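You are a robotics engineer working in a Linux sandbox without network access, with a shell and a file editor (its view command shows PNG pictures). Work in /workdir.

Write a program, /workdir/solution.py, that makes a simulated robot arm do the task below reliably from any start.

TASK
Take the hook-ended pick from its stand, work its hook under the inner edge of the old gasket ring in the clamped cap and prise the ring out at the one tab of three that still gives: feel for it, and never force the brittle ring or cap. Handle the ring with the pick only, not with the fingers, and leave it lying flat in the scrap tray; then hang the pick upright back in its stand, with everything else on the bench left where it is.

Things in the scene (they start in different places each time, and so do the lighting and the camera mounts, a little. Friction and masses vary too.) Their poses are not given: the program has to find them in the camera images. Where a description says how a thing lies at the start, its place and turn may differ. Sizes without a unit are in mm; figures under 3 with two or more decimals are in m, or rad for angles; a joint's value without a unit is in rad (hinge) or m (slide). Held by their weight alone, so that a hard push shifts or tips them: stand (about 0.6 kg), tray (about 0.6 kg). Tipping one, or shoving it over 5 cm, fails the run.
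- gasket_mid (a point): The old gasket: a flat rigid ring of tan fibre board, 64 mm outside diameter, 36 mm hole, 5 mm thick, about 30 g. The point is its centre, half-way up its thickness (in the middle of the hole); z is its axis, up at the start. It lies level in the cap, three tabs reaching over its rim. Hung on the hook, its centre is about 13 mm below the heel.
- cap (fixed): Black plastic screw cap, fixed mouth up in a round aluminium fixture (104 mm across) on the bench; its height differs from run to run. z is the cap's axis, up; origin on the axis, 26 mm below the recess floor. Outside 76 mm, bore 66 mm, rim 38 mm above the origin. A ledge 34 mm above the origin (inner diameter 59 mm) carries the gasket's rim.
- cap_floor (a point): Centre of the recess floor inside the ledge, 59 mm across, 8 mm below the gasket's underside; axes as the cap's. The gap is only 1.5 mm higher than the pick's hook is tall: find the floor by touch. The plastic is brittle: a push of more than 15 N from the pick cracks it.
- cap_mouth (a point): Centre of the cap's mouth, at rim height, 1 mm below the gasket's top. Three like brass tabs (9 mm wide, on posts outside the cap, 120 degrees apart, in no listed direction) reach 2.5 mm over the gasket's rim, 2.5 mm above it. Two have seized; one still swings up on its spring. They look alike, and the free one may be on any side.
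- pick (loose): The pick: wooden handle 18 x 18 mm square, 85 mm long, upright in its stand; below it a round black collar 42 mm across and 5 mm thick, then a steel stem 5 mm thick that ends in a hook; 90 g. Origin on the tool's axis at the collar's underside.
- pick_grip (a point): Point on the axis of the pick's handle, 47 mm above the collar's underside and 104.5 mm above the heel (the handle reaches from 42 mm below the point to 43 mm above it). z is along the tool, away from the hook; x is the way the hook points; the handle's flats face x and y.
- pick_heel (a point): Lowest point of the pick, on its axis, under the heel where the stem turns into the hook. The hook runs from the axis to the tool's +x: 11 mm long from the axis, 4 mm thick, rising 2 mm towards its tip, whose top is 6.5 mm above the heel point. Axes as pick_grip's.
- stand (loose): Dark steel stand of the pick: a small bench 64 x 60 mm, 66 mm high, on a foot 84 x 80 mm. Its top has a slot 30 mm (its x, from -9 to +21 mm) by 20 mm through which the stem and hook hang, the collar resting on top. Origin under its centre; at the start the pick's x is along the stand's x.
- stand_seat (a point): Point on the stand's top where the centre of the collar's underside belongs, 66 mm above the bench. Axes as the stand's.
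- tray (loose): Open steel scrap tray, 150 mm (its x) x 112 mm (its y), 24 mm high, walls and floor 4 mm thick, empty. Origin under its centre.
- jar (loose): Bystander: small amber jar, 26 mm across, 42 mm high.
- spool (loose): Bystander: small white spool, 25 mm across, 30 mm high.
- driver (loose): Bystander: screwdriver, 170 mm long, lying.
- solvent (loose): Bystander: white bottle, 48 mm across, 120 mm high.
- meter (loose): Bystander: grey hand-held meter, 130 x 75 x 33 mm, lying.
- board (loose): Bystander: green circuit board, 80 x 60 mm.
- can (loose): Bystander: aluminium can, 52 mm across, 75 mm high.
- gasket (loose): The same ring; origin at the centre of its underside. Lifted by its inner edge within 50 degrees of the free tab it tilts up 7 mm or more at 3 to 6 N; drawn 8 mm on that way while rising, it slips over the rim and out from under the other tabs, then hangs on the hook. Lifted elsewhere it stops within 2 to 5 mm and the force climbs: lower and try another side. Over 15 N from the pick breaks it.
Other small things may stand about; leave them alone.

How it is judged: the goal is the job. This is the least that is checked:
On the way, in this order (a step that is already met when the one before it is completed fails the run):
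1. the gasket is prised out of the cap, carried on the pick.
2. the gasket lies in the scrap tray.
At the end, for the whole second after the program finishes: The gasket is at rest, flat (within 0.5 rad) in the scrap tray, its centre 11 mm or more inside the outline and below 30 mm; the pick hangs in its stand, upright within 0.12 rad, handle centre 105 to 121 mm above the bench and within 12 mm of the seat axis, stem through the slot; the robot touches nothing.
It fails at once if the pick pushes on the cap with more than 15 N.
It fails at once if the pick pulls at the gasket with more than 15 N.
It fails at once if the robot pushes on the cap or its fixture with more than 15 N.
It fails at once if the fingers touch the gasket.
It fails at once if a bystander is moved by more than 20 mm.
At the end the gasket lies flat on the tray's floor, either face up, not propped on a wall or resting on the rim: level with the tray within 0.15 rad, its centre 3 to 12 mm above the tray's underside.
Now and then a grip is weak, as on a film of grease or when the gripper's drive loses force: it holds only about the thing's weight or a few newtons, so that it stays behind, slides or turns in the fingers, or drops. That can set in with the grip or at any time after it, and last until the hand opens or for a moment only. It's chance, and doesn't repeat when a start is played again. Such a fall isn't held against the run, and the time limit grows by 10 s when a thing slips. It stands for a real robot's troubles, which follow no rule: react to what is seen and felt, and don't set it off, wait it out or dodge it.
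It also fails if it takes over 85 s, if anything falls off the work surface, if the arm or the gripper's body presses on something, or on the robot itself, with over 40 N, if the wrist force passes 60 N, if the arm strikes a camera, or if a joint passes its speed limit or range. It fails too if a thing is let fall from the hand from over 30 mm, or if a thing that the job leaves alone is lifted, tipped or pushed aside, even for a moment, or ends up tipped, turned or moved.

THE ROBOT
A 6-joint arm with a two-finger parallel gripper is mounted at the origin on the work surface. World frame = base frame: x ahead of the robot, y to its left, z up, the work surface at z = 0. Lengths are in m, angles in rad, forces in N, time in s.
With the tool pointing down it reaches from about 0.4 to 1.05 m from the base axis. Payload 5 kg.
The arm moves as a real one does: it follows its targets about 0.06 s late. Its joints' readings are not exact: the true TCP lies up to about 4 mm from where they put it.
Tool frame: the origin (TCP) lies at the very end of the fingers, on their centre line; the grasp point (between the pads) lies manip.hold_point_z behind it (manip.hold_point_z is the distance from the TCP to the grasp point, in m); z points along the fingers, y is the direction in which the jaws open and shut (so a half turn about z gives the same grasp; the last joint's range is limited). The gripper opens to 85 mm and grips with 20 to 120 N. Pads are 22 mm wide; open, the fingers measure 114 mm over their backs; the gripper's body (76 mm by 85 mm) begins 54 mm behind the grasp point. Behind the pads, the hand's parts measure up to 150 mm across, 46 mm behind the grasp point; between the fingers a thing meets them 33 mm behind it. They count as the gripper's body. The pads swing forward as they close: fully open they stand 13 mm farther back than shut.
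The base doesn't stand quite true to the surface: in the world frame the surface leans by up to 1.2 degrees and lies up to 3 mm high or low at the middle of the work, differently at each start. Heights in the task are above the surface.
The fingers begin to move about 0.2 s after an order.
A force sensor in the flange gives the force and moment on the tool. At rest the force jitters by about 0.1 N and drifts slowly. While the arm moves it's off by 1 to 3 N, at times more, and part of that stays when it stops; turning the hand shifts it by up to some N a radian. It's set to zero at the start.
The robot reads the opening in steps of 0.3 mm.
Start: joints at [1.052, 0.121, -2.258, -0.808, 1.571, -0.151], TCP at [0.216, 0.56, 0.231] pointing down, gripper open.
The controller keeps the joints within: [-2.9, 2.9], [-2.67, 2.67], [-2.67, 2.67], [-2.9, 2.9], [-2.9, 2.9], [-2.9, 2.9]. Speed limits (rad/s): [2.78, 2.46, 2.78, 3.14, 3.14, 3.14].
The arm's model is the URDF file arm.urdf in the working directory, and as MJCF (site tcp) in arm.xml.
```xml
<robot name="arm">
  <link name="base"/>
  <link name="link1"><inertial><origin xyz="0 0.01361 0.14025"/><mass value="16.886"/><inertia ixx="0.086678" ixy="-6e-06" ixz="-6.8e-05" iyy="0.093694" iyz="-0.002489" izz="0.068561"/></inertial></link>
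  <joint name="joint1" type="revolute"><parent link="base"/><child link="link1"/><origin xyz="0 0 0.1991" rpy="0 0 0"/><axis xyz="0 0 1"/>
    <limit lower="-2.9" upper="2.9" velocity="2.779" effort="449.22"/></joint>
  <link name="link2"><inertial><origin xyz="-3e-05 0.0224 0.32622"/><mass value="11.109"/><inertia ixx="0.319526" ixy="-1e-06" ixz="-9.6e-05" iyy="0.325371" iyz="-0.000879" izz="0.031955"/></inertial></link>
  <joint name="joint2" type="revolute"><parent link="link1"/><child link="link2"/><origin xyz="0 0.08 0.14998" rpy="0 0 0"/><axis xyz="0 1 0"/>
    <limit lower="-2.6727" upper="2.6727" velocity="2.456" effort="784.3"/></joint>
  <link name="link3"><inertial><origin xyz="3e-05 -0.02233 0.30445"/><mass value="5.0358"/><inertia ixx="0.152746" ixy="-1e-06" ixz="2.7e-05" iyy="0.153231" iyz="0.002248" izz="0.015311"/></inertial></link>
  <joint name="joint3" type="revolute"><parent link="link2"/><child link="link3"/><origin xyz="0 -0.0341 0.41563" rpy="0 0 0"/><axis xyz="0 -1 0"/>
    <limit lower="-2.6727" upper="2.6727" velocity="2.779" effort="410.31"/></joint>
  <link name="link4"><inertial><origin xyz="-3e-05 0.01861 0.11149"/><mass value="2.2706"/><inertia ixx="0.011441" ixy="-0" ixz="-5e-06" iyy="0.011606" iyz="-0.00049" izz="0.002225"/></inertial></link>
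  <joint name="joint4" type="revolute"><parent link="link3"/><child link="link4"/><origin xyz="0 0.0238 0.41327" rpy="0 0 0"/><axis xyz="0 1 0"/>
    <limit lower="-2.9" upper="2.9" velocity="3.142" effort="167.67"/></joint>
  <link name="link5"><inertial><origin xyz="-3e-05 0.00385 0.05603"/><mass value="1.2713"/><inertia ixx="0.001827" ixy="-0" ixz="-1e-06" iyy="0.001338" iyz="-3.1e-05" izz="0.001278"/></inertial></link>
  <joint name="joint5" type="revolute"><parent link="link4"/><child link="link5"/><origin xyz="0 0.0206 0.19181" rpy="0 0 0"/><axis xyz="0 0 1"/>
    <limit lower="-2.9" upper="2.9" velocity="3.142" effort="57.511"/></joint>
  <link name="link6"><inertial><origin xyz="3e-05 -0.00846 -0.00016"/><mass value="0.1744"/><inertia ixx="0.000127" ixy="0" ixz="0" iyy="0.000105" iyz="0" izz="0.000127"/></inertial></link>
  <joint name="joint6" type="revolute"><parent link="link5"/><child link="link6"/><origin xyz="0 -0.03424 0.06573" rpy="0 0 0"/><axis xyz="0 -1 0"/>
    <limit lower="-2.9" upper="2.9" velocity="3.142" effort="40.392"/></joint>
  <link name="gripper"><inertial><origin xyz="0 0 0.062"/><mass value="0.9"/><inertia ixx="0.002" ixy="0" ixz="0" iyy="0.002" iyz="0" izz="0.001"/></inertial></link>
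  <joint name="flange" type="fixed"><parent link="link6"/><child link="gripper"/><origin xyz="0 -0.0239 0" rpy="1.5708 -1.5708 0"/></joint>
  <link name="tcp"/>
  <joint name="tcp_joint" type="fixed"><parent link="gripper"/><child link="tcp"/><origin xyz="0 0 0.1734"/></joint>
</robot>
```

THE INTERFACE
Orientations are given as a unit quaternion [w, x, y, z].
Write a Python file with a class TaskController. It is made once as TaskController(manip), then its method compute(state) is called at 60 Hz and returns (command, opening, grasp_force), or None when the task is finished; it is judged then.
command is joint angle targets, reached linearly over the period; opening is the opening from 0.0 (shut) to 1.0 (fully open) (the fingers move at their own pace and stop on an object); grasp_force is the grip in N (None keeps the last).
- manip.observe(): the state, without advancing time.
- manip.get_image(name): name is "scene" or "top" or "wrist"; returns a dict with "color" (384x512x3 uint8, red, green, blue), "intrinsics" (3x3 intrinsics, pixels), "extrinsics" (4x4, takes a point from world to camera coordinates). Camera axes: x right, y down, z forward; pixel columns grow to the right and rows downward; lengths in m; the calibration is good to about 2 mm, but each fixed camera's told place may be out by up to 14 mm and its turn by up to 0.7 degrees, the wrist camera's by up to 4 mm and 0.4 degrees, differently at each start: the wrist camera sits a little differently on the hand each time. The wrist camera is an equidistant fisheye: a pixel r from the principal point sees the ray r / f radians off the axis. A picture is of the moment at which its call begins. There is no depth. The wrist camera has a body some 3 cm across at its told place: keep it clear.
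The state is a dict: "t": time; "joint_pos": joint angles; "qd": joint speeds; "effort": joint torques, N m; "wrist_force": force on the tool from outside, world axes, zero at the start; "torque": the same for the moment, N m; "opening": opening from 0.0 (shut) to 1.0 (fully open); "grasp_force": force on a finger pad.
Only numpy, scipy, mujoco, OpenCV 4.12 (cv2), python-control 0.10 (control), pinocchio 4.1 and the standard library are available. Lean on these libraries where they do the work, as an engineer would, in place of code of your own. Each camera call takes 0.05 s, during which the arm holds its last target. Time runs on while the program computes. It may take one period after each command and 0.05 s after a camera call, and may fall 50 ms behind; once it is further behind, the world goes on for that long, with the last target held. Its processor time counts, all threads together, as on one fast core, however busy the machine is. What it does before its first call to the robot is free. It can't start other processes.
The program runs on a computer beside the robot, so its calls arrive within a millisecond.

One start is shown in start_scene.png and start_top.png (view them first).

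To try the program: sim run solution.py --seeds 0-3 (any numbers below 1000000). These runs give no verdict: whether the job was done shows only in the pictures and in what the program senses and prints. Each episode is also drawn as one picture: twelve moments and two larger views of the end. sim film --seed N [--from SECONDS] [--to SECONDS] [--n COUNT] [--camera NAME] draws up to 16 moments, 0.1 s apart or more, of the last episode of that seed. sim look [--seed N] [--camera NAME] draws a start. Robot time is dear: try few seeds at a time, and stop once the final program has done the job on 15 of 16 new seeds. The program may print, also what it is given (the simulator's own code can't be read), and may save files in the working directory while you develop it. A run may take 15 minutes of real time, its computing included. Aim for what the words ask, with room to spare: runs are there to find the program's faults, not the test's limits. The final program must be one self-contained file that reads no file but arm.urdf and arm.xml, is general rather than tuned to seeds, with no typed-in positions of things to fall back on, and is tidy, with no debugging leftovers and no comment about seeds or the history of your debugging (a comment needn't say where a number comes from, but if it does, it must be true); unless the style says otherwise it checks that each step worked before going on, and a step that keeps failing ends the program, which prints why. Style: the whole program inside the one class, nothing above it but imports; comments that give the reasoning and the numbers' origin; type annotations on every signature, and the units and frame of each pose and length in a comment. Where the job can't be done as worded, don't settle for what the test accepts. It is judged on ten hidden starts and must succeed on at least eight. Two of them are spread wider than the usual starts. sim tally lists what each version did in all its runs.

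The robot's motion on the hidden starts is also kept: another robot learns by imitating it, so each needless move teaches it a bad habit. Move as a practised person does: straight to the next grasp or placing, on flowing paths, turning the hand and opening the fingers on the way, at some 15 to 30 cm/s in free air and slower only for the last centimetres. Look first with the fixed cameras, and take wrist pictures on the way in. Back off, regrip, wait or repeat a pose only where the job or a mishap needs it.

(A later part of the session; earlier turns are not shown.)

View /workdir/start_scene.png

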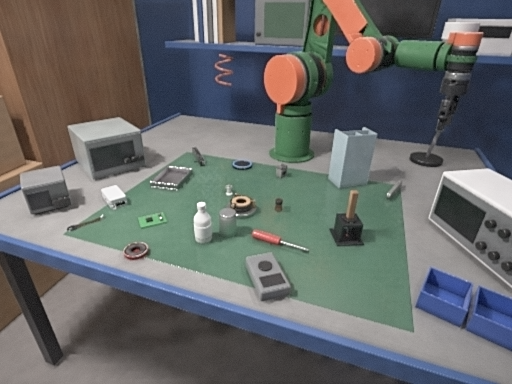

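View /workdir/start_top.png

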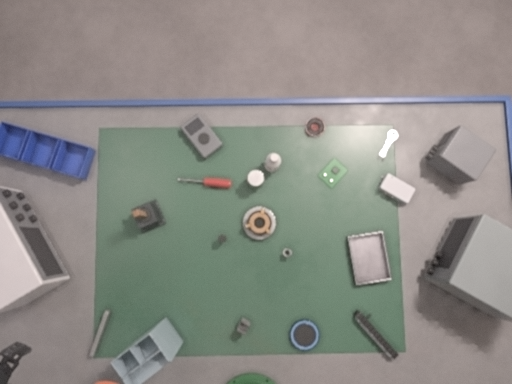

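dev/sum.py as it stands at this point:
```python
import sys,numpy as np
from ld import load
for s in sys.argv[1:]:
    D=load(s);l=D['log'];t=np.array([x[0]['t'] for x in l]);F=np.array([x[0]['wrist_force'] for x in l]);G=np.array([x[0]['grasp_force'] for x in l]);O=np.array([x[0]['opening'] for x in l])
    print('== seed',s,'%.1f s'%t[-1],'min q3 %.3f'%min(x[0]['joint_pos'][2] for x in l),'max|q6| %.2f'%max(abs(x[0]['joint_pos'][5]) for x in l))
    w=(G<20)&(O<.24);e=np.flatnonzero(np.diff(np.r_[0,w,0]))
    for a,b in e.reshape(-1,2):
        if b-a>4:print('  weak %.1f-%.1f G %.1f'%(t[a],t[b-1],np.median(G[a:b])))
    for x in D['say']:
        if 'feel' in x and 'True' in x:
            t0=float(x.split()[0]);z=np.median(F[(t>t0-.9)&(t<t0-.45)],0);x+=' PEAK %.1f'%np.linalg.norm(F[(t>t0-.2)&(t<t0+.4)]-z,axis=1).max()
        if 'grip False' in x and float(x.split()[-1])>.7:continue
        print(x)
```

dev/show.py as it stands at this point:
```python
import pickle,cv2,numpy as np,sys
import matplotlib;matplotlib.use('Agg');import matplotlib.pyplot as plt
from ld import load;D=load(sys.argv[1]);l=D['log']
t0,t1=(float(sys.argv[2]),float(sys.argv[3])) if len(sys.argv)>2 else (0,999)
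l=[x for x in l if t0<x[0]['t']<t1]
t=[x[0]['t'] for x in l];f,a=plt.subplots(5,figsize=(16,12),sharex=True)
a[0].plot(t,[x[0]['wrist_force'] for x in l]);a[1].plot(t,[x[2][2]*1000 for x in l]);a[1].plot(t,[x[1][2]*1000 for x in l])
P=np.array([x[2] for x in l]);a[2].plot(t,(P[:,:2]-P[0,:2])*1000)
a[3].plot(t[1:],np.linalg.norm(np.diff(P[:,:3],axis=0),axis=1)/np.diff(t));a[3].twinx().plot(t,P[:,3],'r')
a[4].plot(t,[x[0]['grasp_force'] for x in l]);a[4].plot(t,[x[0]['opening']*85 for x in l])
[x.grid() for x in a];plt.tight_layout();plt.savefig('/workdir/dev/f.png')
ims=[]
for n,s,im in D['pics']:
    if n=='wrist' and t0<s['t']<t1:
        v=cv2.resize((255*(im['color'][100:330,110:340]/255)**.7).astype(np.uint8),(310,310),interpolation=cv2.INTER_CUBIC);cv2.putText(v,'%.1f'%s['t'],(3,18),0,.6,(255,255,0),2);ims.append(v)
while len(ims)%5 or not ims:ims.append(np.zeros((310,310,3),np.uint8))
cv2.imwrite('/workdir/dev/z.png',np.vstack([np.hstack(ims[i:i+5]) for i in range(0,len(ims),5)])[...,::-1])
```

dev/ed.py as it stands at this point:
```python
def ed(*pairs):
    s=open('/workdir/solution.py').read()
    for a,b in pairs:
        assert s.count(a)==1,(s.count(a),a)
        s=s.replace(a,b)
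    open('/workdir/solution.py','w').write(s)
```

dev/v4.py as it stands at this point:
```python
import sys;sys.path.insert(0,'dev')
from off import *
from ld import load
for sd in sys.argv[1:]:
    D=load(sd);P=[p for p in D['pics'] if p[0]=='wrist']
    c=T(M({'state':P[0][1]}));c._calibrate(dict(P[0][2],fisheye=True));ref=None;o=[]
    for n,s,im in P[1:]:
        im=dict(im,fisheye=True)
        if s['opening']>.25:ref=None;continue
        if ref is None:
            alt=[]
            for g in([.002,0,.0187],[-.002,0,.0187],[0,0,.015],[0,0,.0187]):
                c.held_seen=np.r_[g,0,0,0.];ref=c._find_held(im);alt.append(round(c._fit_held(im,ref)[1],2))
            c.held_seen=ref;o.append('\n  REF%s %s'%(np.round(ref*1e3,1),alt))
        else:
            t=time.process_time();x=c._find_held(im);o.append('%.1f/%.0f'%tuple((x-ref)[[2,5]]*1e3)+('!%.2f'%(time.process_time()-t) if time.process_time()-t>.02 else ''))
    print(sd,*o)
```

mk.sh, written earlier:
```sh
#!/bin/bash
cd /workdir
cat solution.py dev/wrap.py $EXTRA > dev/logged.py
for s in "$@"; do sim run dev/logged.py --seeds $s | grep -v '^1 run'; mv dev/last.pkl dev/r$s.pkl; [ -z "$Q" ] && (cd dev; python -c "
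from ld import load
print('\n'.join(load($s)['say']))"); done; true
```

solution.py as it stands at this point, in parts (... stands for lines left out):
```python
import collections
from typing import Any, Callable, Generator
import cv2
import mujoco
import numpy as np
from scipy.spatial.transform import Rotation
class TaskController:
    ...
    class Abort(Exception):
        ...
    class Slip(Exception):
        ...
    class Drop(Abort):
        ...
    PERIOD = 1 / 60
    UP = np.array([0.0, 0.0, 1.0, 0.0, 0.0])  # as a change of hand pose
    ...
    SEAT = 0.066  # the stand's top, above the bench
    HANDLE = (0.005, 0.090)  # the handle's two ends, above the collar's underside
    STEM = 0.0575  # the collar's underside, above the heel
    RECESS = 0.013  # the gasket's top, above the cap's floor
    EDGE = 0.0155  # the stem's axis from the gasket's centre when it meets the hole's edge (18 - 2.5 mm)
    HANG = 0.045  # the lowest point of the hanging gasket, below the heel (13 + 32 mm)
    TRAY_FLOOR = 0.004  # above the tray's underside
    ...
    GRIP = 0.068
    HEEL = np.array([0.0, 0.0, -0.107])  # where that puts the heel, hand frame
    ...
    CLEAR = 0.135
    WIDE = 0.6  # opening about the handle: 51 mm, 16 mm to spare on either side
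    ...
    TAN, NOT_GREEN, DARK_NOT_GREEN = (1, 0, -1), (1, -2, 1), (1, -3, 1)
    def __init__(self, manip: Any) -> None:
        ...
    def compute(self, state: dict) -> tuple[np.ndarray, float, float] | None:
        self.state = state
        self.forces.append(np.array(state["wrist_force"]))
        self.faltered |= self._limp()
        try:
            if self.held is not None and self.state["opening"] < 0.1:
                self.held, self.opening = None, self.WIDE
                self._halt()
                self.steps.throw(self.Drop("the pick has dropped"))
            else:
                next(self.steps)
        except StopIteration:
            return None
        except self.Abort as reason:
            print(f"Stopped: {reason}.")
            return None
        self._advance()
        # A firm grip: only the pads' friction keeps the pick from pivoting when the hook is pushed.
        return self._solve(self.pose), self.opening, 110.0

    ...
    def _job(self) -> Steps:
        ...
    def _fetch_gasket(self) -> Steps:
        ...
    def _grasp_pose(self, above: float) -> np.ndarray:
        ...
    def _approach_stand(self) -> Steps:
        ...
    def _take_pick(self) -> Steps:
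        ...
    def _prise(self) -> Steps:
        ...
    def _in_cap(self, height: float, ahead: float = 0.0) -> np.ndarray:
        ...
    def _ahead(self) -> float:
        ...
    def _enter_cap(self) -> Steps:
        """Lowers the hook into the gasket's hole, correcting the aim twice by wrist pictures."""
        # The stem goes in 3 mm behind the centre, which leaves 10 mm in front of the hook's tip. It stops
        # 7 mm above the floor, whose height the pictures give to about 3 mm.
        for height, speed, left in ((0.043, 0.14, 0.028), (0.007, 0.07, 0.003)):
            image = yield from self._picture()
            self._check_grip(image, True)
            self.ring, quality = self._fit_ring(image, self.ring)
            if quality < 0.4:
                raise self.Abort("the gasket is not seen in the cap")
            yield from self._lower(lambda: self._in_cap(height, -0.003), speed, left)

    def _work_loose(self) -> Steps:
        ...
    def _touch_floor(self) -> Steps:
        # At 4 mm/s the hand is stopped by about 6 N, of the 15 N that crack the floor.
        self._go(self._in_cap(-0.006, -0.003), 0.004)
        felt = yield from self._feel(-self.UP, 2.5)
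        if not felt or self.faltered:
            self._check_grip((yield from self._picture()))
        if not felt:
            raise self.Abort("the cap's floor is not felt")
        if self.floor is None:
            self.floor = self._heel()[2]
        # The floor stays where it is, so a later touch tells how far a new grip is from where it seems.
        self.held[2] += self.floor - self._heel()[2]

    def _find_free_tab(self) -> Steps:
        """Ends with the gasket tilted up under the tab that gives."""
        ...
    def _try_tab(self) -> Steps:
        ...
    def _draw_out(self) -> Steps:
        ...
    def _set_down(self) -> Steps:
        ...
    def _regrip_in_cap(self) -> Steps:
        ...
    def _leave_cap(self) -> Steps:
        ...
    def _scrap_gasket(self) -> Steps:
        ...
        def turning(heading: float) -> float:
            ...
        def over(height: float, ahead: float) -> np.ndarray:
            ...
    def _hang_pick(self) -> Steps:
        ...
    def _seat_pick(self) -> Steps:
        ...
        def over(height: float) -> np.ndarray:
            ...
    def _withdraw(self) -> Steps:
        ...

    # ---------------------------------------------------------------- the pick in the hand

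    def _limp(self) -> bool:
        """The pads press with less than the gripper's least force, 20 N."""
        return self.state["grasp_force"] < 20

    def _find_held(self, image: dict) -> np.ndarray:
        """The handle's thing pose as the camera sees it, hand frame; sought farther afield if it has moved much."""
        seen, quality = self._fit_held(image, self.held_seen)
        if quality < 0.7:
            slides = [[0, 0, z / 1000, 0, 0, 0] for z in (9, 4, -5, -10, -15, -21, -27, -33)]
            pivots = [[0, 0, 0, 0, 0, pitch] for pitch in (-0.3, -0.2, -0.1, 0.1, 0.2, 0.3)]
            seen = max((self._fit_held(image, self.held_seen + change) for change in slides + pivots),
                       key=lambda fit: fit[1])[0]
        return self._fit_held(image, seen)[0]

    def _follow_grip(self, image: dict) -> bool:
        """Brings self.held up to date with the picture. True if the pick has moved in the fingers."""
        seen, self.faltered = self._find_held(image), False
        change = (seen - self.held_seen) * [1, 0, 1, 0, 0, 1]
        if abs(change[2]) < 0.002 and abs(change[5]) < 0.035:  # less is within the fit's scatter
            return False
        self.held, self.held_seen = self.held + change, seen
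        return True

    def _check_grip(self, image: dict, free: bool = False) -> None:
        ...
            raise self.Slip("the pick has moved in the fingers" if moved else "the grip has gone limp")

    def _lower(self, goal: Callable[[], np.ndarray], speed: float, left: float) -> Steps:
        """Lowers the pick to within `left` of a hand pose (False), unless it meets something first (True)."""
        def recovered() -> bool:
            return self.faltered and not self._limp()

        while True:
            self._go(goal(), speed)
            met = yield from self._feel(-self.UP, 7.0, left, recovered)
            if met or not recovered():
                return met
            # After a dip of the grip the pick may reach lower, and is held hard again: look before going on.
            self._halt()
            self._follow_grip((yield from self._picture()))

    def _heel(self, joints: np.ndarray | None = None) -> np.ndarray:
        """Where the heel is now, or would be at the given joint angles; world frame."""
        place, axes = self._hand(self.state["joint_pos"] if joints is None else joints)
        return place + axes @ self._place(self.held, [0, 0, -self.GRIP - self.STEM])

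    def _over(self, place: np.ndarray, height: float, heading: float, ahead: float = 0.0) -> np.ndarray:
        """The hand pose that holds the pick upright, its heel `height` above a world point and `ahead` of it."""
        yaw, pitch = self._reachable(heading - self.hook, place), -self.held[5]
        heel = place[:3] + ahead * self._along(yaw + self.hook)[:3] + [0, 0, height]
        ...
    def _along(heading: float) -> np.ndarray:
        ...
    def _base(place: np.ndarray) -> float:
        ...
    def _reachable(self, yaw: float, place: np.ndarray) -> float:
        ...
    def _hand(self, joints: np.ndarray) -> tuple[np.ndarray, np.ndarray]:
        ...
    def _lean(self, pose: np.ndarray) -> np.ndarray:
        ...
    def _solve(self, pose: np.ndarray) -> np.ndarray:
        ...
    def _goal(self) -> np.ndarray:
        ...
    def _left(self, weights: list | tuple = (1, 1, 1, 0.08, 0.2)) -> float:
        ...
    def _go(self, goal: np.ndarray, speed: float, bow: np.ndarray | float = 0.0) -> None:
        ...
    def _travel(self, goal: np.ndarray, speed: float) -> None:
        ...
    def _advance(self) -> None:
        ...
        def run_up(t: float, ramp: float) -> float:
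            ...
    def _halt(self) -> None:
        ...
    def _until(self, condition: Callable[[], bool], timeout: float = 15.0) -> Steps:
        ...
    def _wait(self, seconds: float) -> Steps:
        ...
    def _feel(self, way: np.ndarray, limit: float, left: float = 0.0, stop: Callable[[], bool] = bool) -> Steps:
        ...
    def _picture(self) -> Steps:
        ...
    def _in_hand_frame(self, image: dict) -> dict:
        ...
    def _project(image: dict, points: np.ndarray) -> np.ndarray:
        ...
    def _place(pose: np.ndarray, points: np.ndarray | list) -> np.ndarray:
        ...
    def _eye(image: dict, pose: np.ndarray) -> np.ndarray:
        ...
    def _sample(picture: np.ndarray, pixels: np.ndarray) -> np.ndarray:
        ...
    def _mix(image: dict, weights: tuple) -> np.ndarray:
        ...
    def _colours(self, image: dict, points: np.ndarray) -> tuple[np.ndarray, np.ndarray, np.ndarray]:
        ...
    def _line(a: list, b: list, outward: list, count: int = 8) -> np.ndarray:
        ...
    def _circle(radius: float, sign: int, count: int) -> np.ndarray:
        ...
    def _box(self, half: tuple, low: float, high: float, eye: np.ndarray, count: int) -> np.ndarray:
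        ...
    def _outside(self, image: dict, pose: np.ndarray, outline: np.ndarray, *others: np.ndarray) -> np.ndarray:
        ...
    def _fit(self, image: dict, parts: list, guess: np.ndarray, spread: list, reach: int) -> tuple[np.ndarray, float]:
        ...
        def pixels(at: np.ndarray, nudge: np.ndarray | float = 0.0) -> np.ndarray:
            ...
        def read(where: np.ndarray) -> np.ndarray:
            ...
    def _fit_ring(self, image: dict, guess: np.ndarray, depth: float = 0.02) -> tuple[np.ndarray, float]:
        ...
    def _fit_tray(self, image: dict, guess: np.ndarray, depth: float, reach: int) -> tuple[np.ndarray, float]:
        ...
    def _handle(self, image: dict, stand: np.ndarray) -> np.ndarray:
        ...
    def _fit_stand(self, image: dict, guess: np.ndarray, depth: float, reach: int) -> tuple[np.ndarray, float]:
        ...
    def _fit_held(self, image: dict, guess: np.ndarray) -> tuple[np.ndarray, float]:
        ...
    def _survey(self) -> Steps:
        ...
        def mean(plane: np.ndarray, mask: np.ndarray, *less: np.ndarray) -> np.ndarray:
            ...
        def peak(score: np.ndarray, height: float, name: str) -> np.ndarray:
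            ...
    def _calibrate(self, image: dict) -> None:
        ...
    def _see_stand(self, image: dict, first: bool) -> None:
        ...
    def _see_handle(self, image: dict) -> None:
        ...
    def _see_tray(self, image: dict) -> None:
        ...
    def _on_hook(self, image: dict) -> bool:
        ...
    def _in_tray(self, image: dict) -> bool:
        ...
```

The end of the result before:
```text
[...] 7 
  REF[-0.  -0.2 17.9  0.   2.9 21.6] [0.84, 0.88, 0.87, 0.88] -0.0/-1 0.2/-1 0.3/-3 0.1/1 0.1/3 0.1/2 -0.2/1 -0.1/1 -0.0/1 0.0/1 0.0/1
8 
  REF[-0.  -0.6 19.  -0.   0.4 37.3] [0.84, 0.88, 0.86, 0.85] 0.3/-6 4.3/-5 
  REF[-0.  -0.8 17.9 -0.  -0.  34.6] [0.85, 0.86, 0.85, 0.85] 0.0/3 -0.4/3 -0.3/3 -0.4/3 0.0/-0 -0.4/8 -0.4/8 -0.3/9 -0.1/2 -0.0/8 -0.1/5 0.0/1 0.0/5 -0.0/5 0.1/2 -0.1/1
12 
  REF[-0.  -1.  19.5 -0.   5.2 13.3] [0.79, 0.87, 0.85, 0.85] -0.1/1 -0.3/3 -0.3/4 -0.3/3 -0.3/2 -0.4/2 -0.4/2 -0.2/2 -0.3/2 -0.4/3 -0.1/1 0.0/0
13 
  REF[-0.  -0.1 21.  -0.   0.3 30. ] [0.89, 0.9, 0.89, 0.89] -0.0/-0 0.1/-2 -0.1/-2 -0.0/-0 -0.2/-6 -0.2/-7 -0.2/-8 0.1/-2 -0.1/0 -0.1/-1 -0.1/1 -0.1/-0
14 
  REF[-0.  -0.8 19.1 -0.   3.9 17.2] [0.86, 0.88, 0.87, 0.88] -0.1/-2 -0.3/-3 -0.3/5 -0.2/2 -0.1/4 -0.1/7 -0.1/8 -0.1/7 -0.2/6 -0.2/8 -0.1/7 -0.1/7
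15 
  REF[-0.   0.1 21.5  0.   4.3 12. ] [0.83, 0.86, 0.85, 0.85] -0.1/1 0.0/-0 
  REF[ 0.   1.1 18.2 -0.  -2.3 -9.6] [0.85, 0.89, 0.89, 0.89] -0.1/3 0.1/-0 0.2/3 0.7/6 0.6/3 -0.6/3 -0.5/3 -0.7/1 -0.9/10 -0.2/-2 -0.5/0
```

```bash
cd /workdir; sed -i 's/\.2115/.218/' dev/inj.py; cat > dev/inj2.py <<'E'

_L=TaskController
class TaskController(_L):
    """takes the stand to be turned by half a turn"""
    def _survey(s):
        yield from super()._survey();s.stand[3]-=np.pi
    def _see_stand(s,im,first): return super()._see_stand(im,first)
E
EXTRA=dev/inj.py Q=1 dev/mk.sh 15; EXTRA=dev/inj2.py Q=1 dev/mk.sh 7; python dev/sum.py 15 7;  python dev/show.py 15 8 36
```

View /workdir/dev/f.png

```text
seed 15: ran (23.22 s, 0.06 s of it while the program computed)
  peaks (forces smoothed over 0.04 s; joint_speed as a share of its limit): {'wrist_N': 10.42, 'joint_speed': 0.29}
  printed:
    15.3 s: the pick has moved in the fingers; taking a new grip in the cap.
    21.3 s: the pick has dropped; taking a new grip at the stand.
    Stopped: the pick is not seen upright in its stand.
seed 15 drawn, picture: /workdir/pics/film_35_15.png
seed 7: ran (47.63 s, 0.07 s of it while the program computed)
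  peaks (forces smoothed over 0.04 s; joint_speed as a share of its limit): {'wrist_N': 11.98, 'joint_speed': 0.57}
seed 7 drawn, picture: /workdir/pics/film_36_7.png
== seed 15 21.9 s min q3 -2.570 max|q6| 1.40
  weak 13.9-21.1 G 0.0
  weak 21.3-21.7 G 0.0
  0.0 ring [0.5162 0.0409 0.045 ] 0.6291
  0.0 tray [0.5651 0.2135 0.0002 0.1145] 0.8364
  3.4 stand [ 0.6534 -0.183  -0.0116  0.1134  0.0131  0.0077] 0.7315
  3.4 stand [ 0.6531 -0.1829 -0.0145  0.1202  0.0101  0.0043] 0.722
  3.4 stand [ 0.6534 -0.1839 -0.0143 -1.3803 -0.0025  0.0082] 0.5233
  4.1 stand [ 0.6508 -0.1795 -0.0176  0.1106  0.018   0.0048] 0.8749
  4.1 stand [ 0.6509 -0.1793 -0.0171  0.1105  0.0199  0.0059] 0.8812
  4.1 handle [ 0.6503 -0.1793 -0.0173  0.1025] 0.8812
  7.9 ring [0.5125 0.037  0.0329] 0.6967
  8.6 ring [0.5136 0.0336 0.0264] 0.7407
 11.8 feel _touch_floor 2.5 True ahead -3.0 side -0.1 z -13.2 pk 2.4 PEAK 4.0
 13.6 feel _try_tab 2 True ahead 17.5 side -0.0 z -12.5 pk 2.0 PEAK 3.2
 15.3 feel _try_tab 7 False ahead 17.0 side 0.2 z -5.2 pk 2.9
 15.3    grip True [   0.7 -346.5] 0.1825
 20.9 feel _set_down 7 False ahead 14.4 side 0.1 z -17.4 pk 2.4
 20.9    grip True [  0.5 107.5] 0.1199
 21.9 handle [ 0.6287 -0.1817 -0.0171  0.1107] 0.08229
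== seed 7 46.3 s min q3 -2.569 max|q6| 2.75
  weak 7.5-7.6 G 7.6
  0.0 ring [0.548  0.0339 0.045 ] 0.624
  0.0 tray [ 0.4691 -0.296  -0.      0.1487] 0.9634
  1.9 stand [ 0.4643  0.2488 -0.0027 -3.6156 -0.0102  0.0032] 0.9101
  1.9 stand [ 0.4642  0.2489 -0.0025 -3.6176 -0.0098  0.0029] 0.9016
  1.9 stand [ 0.4648  0.2479 -0.005  -2.1135  0.0003  0.0088] 0.7057
  2.5 stand [ 0.4635  0.2495 -0.0018 -3.6203 -0.0124  0.002 ] 0.8897
  2.5 stand [ 0.4636  0.2496 -0.0021 -3.6177 -0.0137  0.0013] 0.8853
  2.5 handle [ 0.4639  0.2495 -0.0022 -3.626 ] 0.8338
  6.0 ring [0.549  0.036  0.0443] 0.5365
  6.8 ring [0.5488 0.0357 0.041 ] 0.7979
  7.7    grip True [-5.6  2.3] 0.8758
  7.8 feel _touch_floor 2.5 True ahead -1.3 side 0.3 z -9.9 pk 2.0 PEAK 13.7
  9.7 feel _try_tab 2 True ahead 18.9 side 0.0 z -9.1 pk 1.9 PEAK 3.5
 11.4 feel _try_tab 7 False ahead 18.4 side -0.0 z -1.8 pk 2.2
 16.6 feel _try_tab 2 True ahead 19.5 side -0.0 z -9.1 pk 2.3 PEAK 3.7
 18.0 feel _try_tab 7 True ahead 19.5 side -0.0 z -4.1 pk 7.0 PEAK 9.0
 22.5 feel _try_tab 2 True ahead 18.3 side 0.0 z -9.3 pk 2.3 PEAK 3.4
 23.9 feel _try_tab 7 True ahead 17.5 side 0.6 z -3.9 pk 7.8 PEAK 7.1
 29.4 feel _try_tab 2 True ahead 16.5 side -0.1 z -9.3 pk 2.3 PEAK 2.7
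 31.1 feel _try_tab 7 False ahead 16.0 side -0.0 z -1.8 pk 5.5
 32.1 feel _draw_out 6 False ahead 21.8 side -0.1 z 2.9 pk 4.3
 33.1 feel _draw_out 5 False ahead 23.8 side 0.5 z 15.9 pk 4.0
 34.2 ring [0.5822 0.0207 0.0427] 0.1124
 34.2 on_hook True
 36.1 tray [ 0.4671 -0.295  -0.0111  0.1447] 0.6829
 37.0 tray [ 0.4667 -0.2949 -0.0122  0.1555] 0.7031
 39.3 feel _scrap_gasket 6 False ahead 136.6 side 313.3 z -31.4 pk 2.0
 40.2 ring [ 0.4494 -0.2937 -0.0082] 0.754
 45.0 feel _seat_pick 2.5 True ahead -0.1 side -0.1 z 0.1 pk 2.4 PEAK 9.6
 46.3 handle [ 0.4638  0.2489 -0.0023 -3.6259] 0.8474
```

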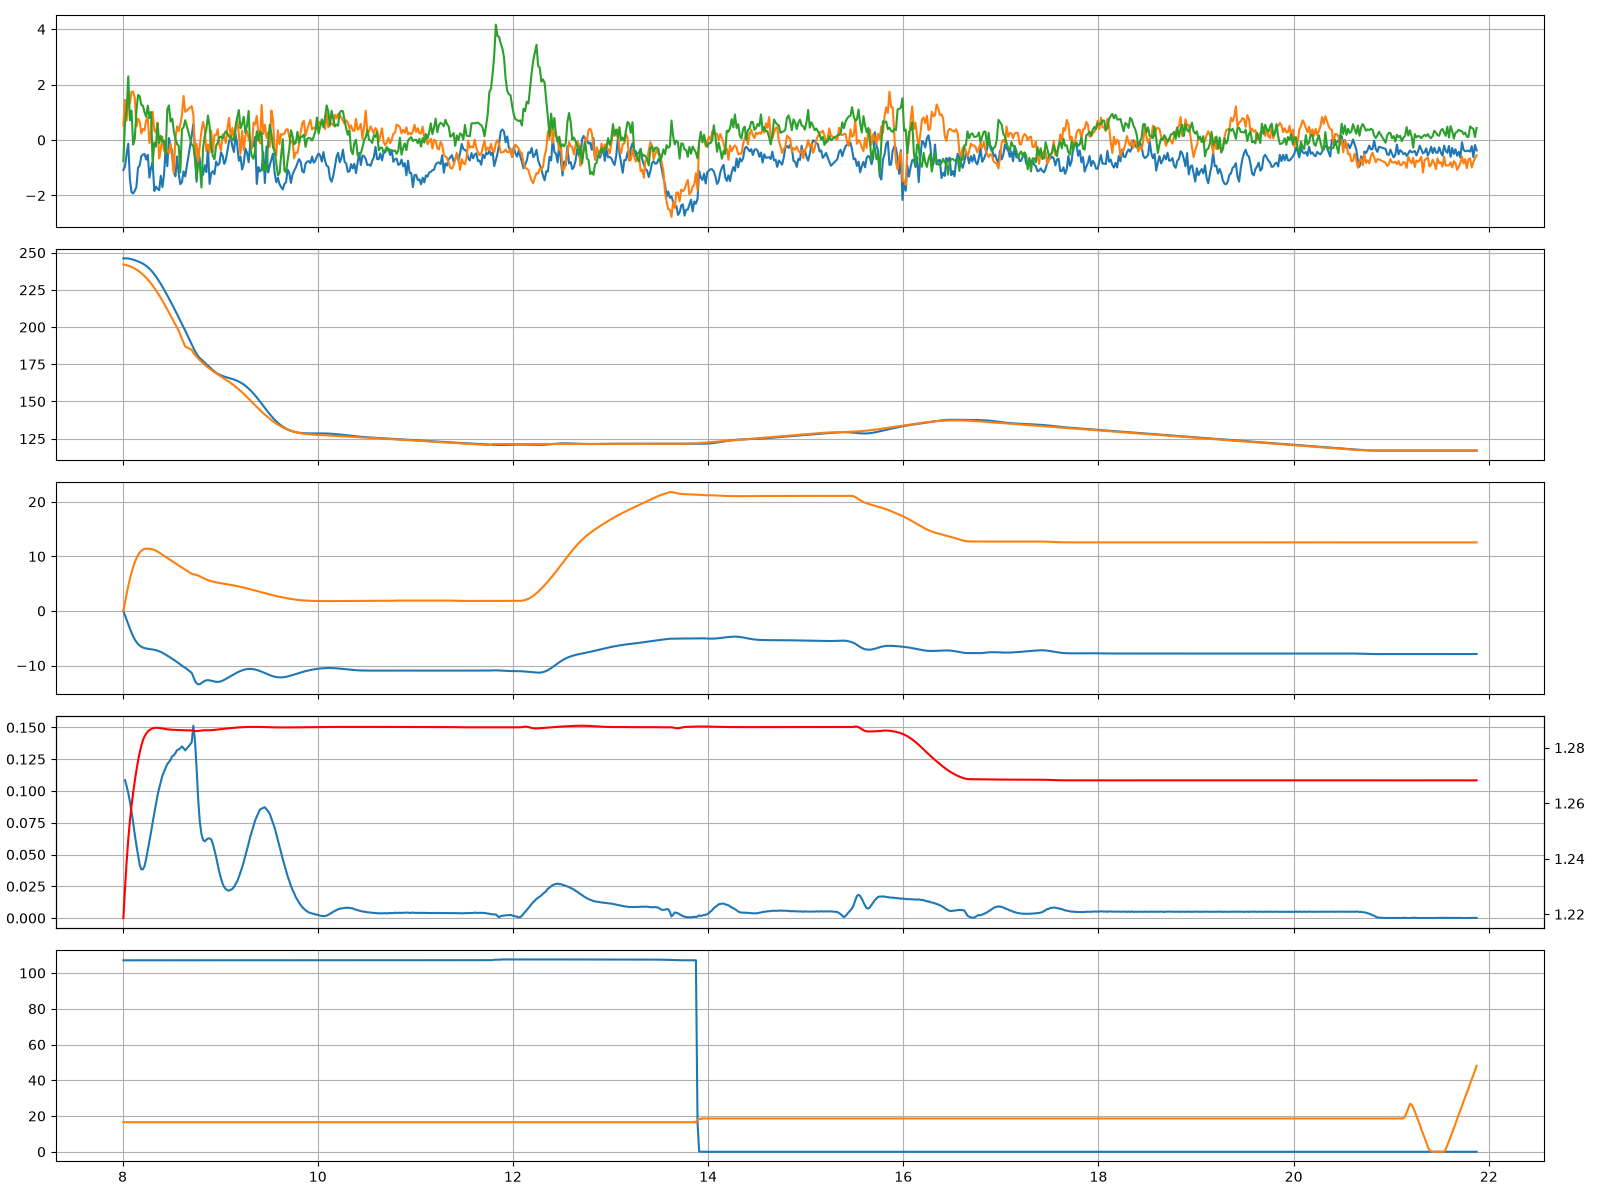

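```bash
cd /workdir; python - <<'E'
import sys;sys.path.insert(0,'dev')
from ed import ed
s=open('solution.py').read()
def between(a,b): return s[s.index(a):s.index(b)]
ed((between('        def recovered()','    def _heel(self,'),'''        while True:
            limp = self._limp()
            self._go(goal(), speed)
            met = yield from self._feel(-self.UP, 7.0, left, lambda: self._limp() != limp)
            if met or self._limp() == limp:
                return met
            # While the grip falters the pick slides lower, and may then be held hard again: draw back and look.
            self._halt()
            self._go(self._goal() + 0.01 * self.UP, 0.04)
            yield from self._until(lambda: self._left() < 0.002)
            self._follow_grip((yield from self._picture()))

'''),
('''            seen = max((self._fit_held(image, self.held_seen + change) for change in slides + pivots),
                       key=lambda fit: fit[1])[0]
        return self._fit_held(image, seen)[0]
''','''            seen = max((self._fit_held(image, self.held_seen + change) for change in slides + pivots),
                       key=lambda fit: fit[1])[0]
        seen, quality = self._fit_held(image, seen)
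        if quality > 0.45:
            return seen
        if self._limp():
            raise self._dropped()
        return self.held_seen  # firmly held but poorly lit: nothing new is known
'''),
('''                self.held, self.opening = None, self.WIDE
                self._halt()
                self.steps.throw(self.Drop("the pick has dropped"))
''','''                self.steps.throw(self._dropped())
'''),
('''    def _find_held(''','''    def _dropped(self) -> Exception:
        """Stops and opens the empty hand. Returns the exception that tells of it."""
        self.held, self.opening = None, self.WIDE
        self._halt()
        return self.Drop("the pick has dropped")

    def _find_held('''),
('''            yield from self._lower(lambda: self._in_cap(height, -0.003), speed, left)
''','''            if (yield from self._lower(lambda: self._in_cap(height, -0.003), speed, left)):
                self._go(self._goal() + 0.004 * self.UP, 0.015)
                yield from self._until(lambda: not self.moves)
'''),
('''        if self.floor is None:
            self.floor = self._heel()[2]
''','''        if self._heel()[2] > self.ring[2] - 0.005:
            raise self.Abort("the hook lands on the gasket instead of in its hole")
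        if self.floor is None:
            self.floor = self._heel()[2]
'''),
)
E
sed -i 's/\.218/.2136/' dev/inj.py;  EXTRA=dev/inj.py Q=1 dev/mk.sh 15; python dev/sum.py 15 | grep -v 'stand \[';  python dev/show.py 15 8 36
```

View /workdir/dev/f.png

```text
seed 15: ran (17.12 s)
  peaks (forces smoothed over 0.04 s; joint_speed as a share of its limit): {'wrist_N': 10.81, 'joint_speed': 0.29}
  printed:
    15.3 s: the pick has dropped; taking a new grip at the stand.
    Stopped: the pick is not seen upright in its stand.
seed 15 drawn, picture: /workdir/pics/film_37_15.png
== seed 15 15.8 s min q3 -2.570 max|q6| 1.40
  weak 13.9-15.6 G 0.0
  0.0 ring [0.5162 0.0409 0.045 ] 0.6291
  0.0 tray [0.5651 0.2135 0.0002 0.1145] 0.8364
  4.1 handle [ 0.6504 -0.1795 -0.0175  0.1098] 0.8858
  7.8 ring [0.5122 0.0371 0.0321] 0.708
  8.6 ring [0.5137 0.0337 0.0269] 0.7416
 11.8 feel _touch_floor 2.5 True ahead -3.0 side -0.1 z -13.9 pk 2.8 PEAK 4.3
 13.6 feel _try_tab 2 True ahead 17.3 side -0.0 z -13.2 pk 2.0 PEAK 3.2
 15.3 feel _try_tab 7 False ahead 16.7 side 0.2 z -5.8 pk 3.0
 15.8 handle [ 0.6509 -0.1795 -0.0173  0.1183] 0
```

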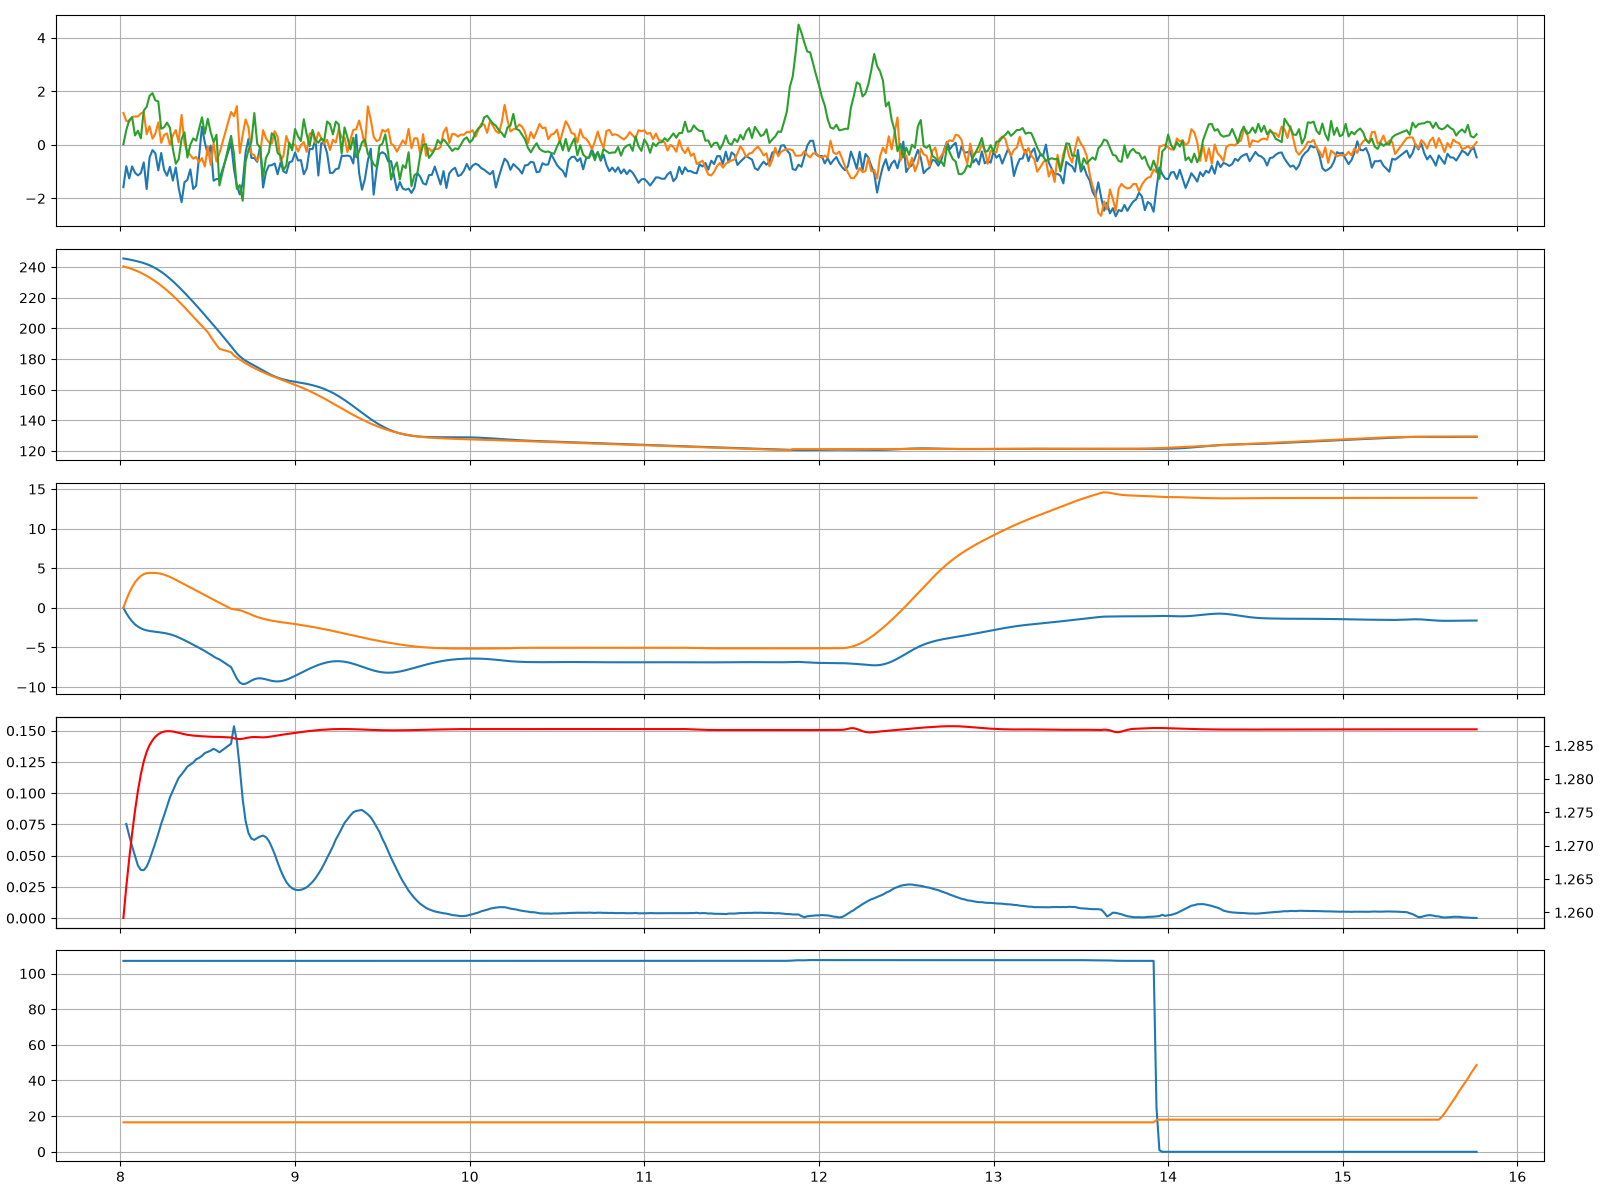

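```bash
cd /workdir; python - <<'E'
import sys;sys.path.insert(0,'dev')
from ed import ed
s=open('solution.py').read()
def between(a,b): return s[s.index(a):s.index(b)]
ed((between('    def _dropped(','    def _follow_grip('),'''    def _find_held(self, image: dict) -> np.ndarray:
        """The handle's thing pose as the camera sees it, hand frame; sought farther afield if it has moved much."""
        slides = np.array([0, 9, 4, -5, -10, -15, -21, -27, -33]) / 1000
        for count, pivots in ((1, [0]), (9, [0]), (9, [-0.45, -0.3, -0.15, 0.15, 0.3, 0.45])):
            seen, quality = max((self._fit_held(image, self.held_seen + [0, 0, slide, 0, 0, pivot])
                                 for slide in slides[:count] for pivot in pivots), key=lambda fit: fit[1])
            seen, quality = self._fit_held(image, seen)
            if quality > 0.6:
                return self._fit_held(image, seen)[0]
        return self.held_seen  # not made out: nothing new is known

'''),
('''                self.steps.throw(self._dropped())
''','''                self.held, self.opening = None, self.WIDE
                self._halt()
                self.steps.throw(self.Drop("the pick has dropped"))
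'''),
('''        self.held[2] += self.floor - self._heel()[2]
''','''        self.held[2] += self.floor - self._heel()[2]
        self._go(self._in_cap(0.0007, -0.003), 0.004)
        yield from self._wait(0.1)
'''),
)
E
python dev/v4.py 1 8 7 | cut -c1-200; sed -i 's/\.2136/.21172/' dev/inj.py;  EXTRA=dev/inj.py Q=1 dev/mk.sh 15; python dev/sum.py 15 | grep -v 'stand \[';  python dev/show.py 15 8 36
```

View /workdir/dev/f.png

```text
1 
  REF[ 0.  -0.  19.9  0.  -2.8 32.7] [0.88, 0.89, 0.7, 0.89] -20.3/-6!0.03 -24.3/-9!0.03 
  REF[ 0.   0.  18.7  0.  -4.2 31.4] [0.86, 0.85, 0.67, 0.87] 0.1/-2 -0.2/-1 -0.2/-3 -0.2/-1 -0.1/-2 -0.1/1 0.0/1 0.1/7 -0.1/7 -0.0/8 -0.1/7 -0.1/8 -0.1/8 -0.1/4 0.1/4
8 
  REF[-0.  -0.6 19.  -0.   0.4 38.2] [0.85, 0.88, 0.7, 0.85] 0.2/-7 -2.6/39 
  REF[-0.  -0.8 17.9 -0.   0.4 34.7] [0.86, 0.87, 0.86, 0.86] -0.0/3 -0.4/4 -0.3/2 -0.4/2 -0.0/-0 -0.4/7 -0.4/8 -0.3/9 -0.2/3 -0.1/9 -0.2/5 -0.0/1 -0.0/6 -0.0/5 -0.0/3 -0.1/-1
7 
  REF[ 0.   0.  16.3 -0.  -4.2  7. ] [0.87, 0.7, 0.87, 0.88] -0.1/1 0.1/1 -0.0/2 -5.6/2 -5.6/2 -5.9/0 -5.7/2 -5.7/3 -5.7/3 -5.8/4 -5.9/2 -5.9/2 -5.9/2 -5.7/2 -5.7/2
seed 15: ran (46.45 s)
  peaks (forces smoothed over 0.04 s; joint_speed as a share of its limit): {'wrist_N': 10.81, 'joint_speed': 0.57}
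  printed:
    5.9 s: the grip has gone limp; taking a new grip at the stand.
    16.9 s: the pick has moved in the fingers; taking a new grip in the cap.
seed 15 drawn, picture: /workdir/pics/film_38_15.png
== seed 15 45.1 s min q3 -2.570 max|q6| 1.42
  weak 5.8-6.1 G 7.2
  weak 9.2-9.3 G 7.2
  weak 15.5-19.1 G 0.0
  0.0 ring [0.5162 0.0409 0.045 ] 0.6291
  0.0 tray [0.5651 0.2135 0.0002 0.1145] 0.8364
  4.1 handle [ 0.6504 -0.1795 -0.0175  0.1098] 0.8858
  6.3 handle [ 0.649  -0.1796 -0.0172  0.1059] 0.8165
  9.6    grip True [-6.6 13.4] 0.8399
  9.6 ring [0.5126 0.037  0.0326] 0.6864
 10.3 ring [0.5136 0.0337 0.0262] 0.6899
 13.5 feel _touch_floor 2.5 True ahead -3.0 side -0.1 z -13.5 pk 2.8 PEAK 5.4
 15.2 feel _try_tab 2 True ahead 15.3 side 0.0 z -12.9 pk 1.8 PEAK 2.9
 16.9 feel _try_tab 7 False ahead 14.8 side 0.1 z -5.5 pk 2.9
 16.9    grip True [-8.5  6.4] 0.901
 18.8 feel _set_down 3 False ahead 14.0 side 0.2 z -17.8 pk 1.8
 18.8    grip True [ 2.3 -9.6] 0.885
 22.1 feel _touch_floor 2.5 True ahead -3.0 side 0.6 z -15.6 pk 2.5 PEAK 5.0
 23.8 feel _try_tab 2 True ahead 15.5 side -0.0 z -12.9 pk 2.2 PEAK 1.9
 25.1 feel _try_tab 7 True ahead 14.9 side 0.2 z -7.5 pk 7.1 PEAK 9.5
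 29.0 feel _try_tab 2 True ahead 12.8 side -0.0 z -12.9 pk 2.1 PEAK 3.1
 30.7 feel _try_tab 7 False ahead 12.0 side -0.3 z -5.6 pk 3.9
 31.6 feel _draw_out 6 False ahead 18.1 side -0.1 z -0.8 pk 4.9
 32.6 feel _draw_out 5 False ahead 20.4 side 0.4 z 12.3 pk 4.4
 34.0 ring [0.5187 0.0669 0.0015] 0.2289
 34.0 on_hook True
 35.2 tray [0.5626 0.2099 0.0009 0.1279] 0.7407
 36.0 tray [ 0.5637  0.208  -0.0135  0.1229] 0.8136
 38.5 feel _scrap_gasket 6 False ahead 74.2 side 166.9 z -17.8 pk 1.7
 39.4 ring [ 0.5757  0.2121 -0.0007] 0.8925
 43.9 feel _seat_pick 2.5 True ahead -0.3 side 0.1 z -0.1 pk 2.3 PEAK 6.5
 45.1 handle [ 0.6516 -0.1794 -0.0176  0.1056] 0.8829
```

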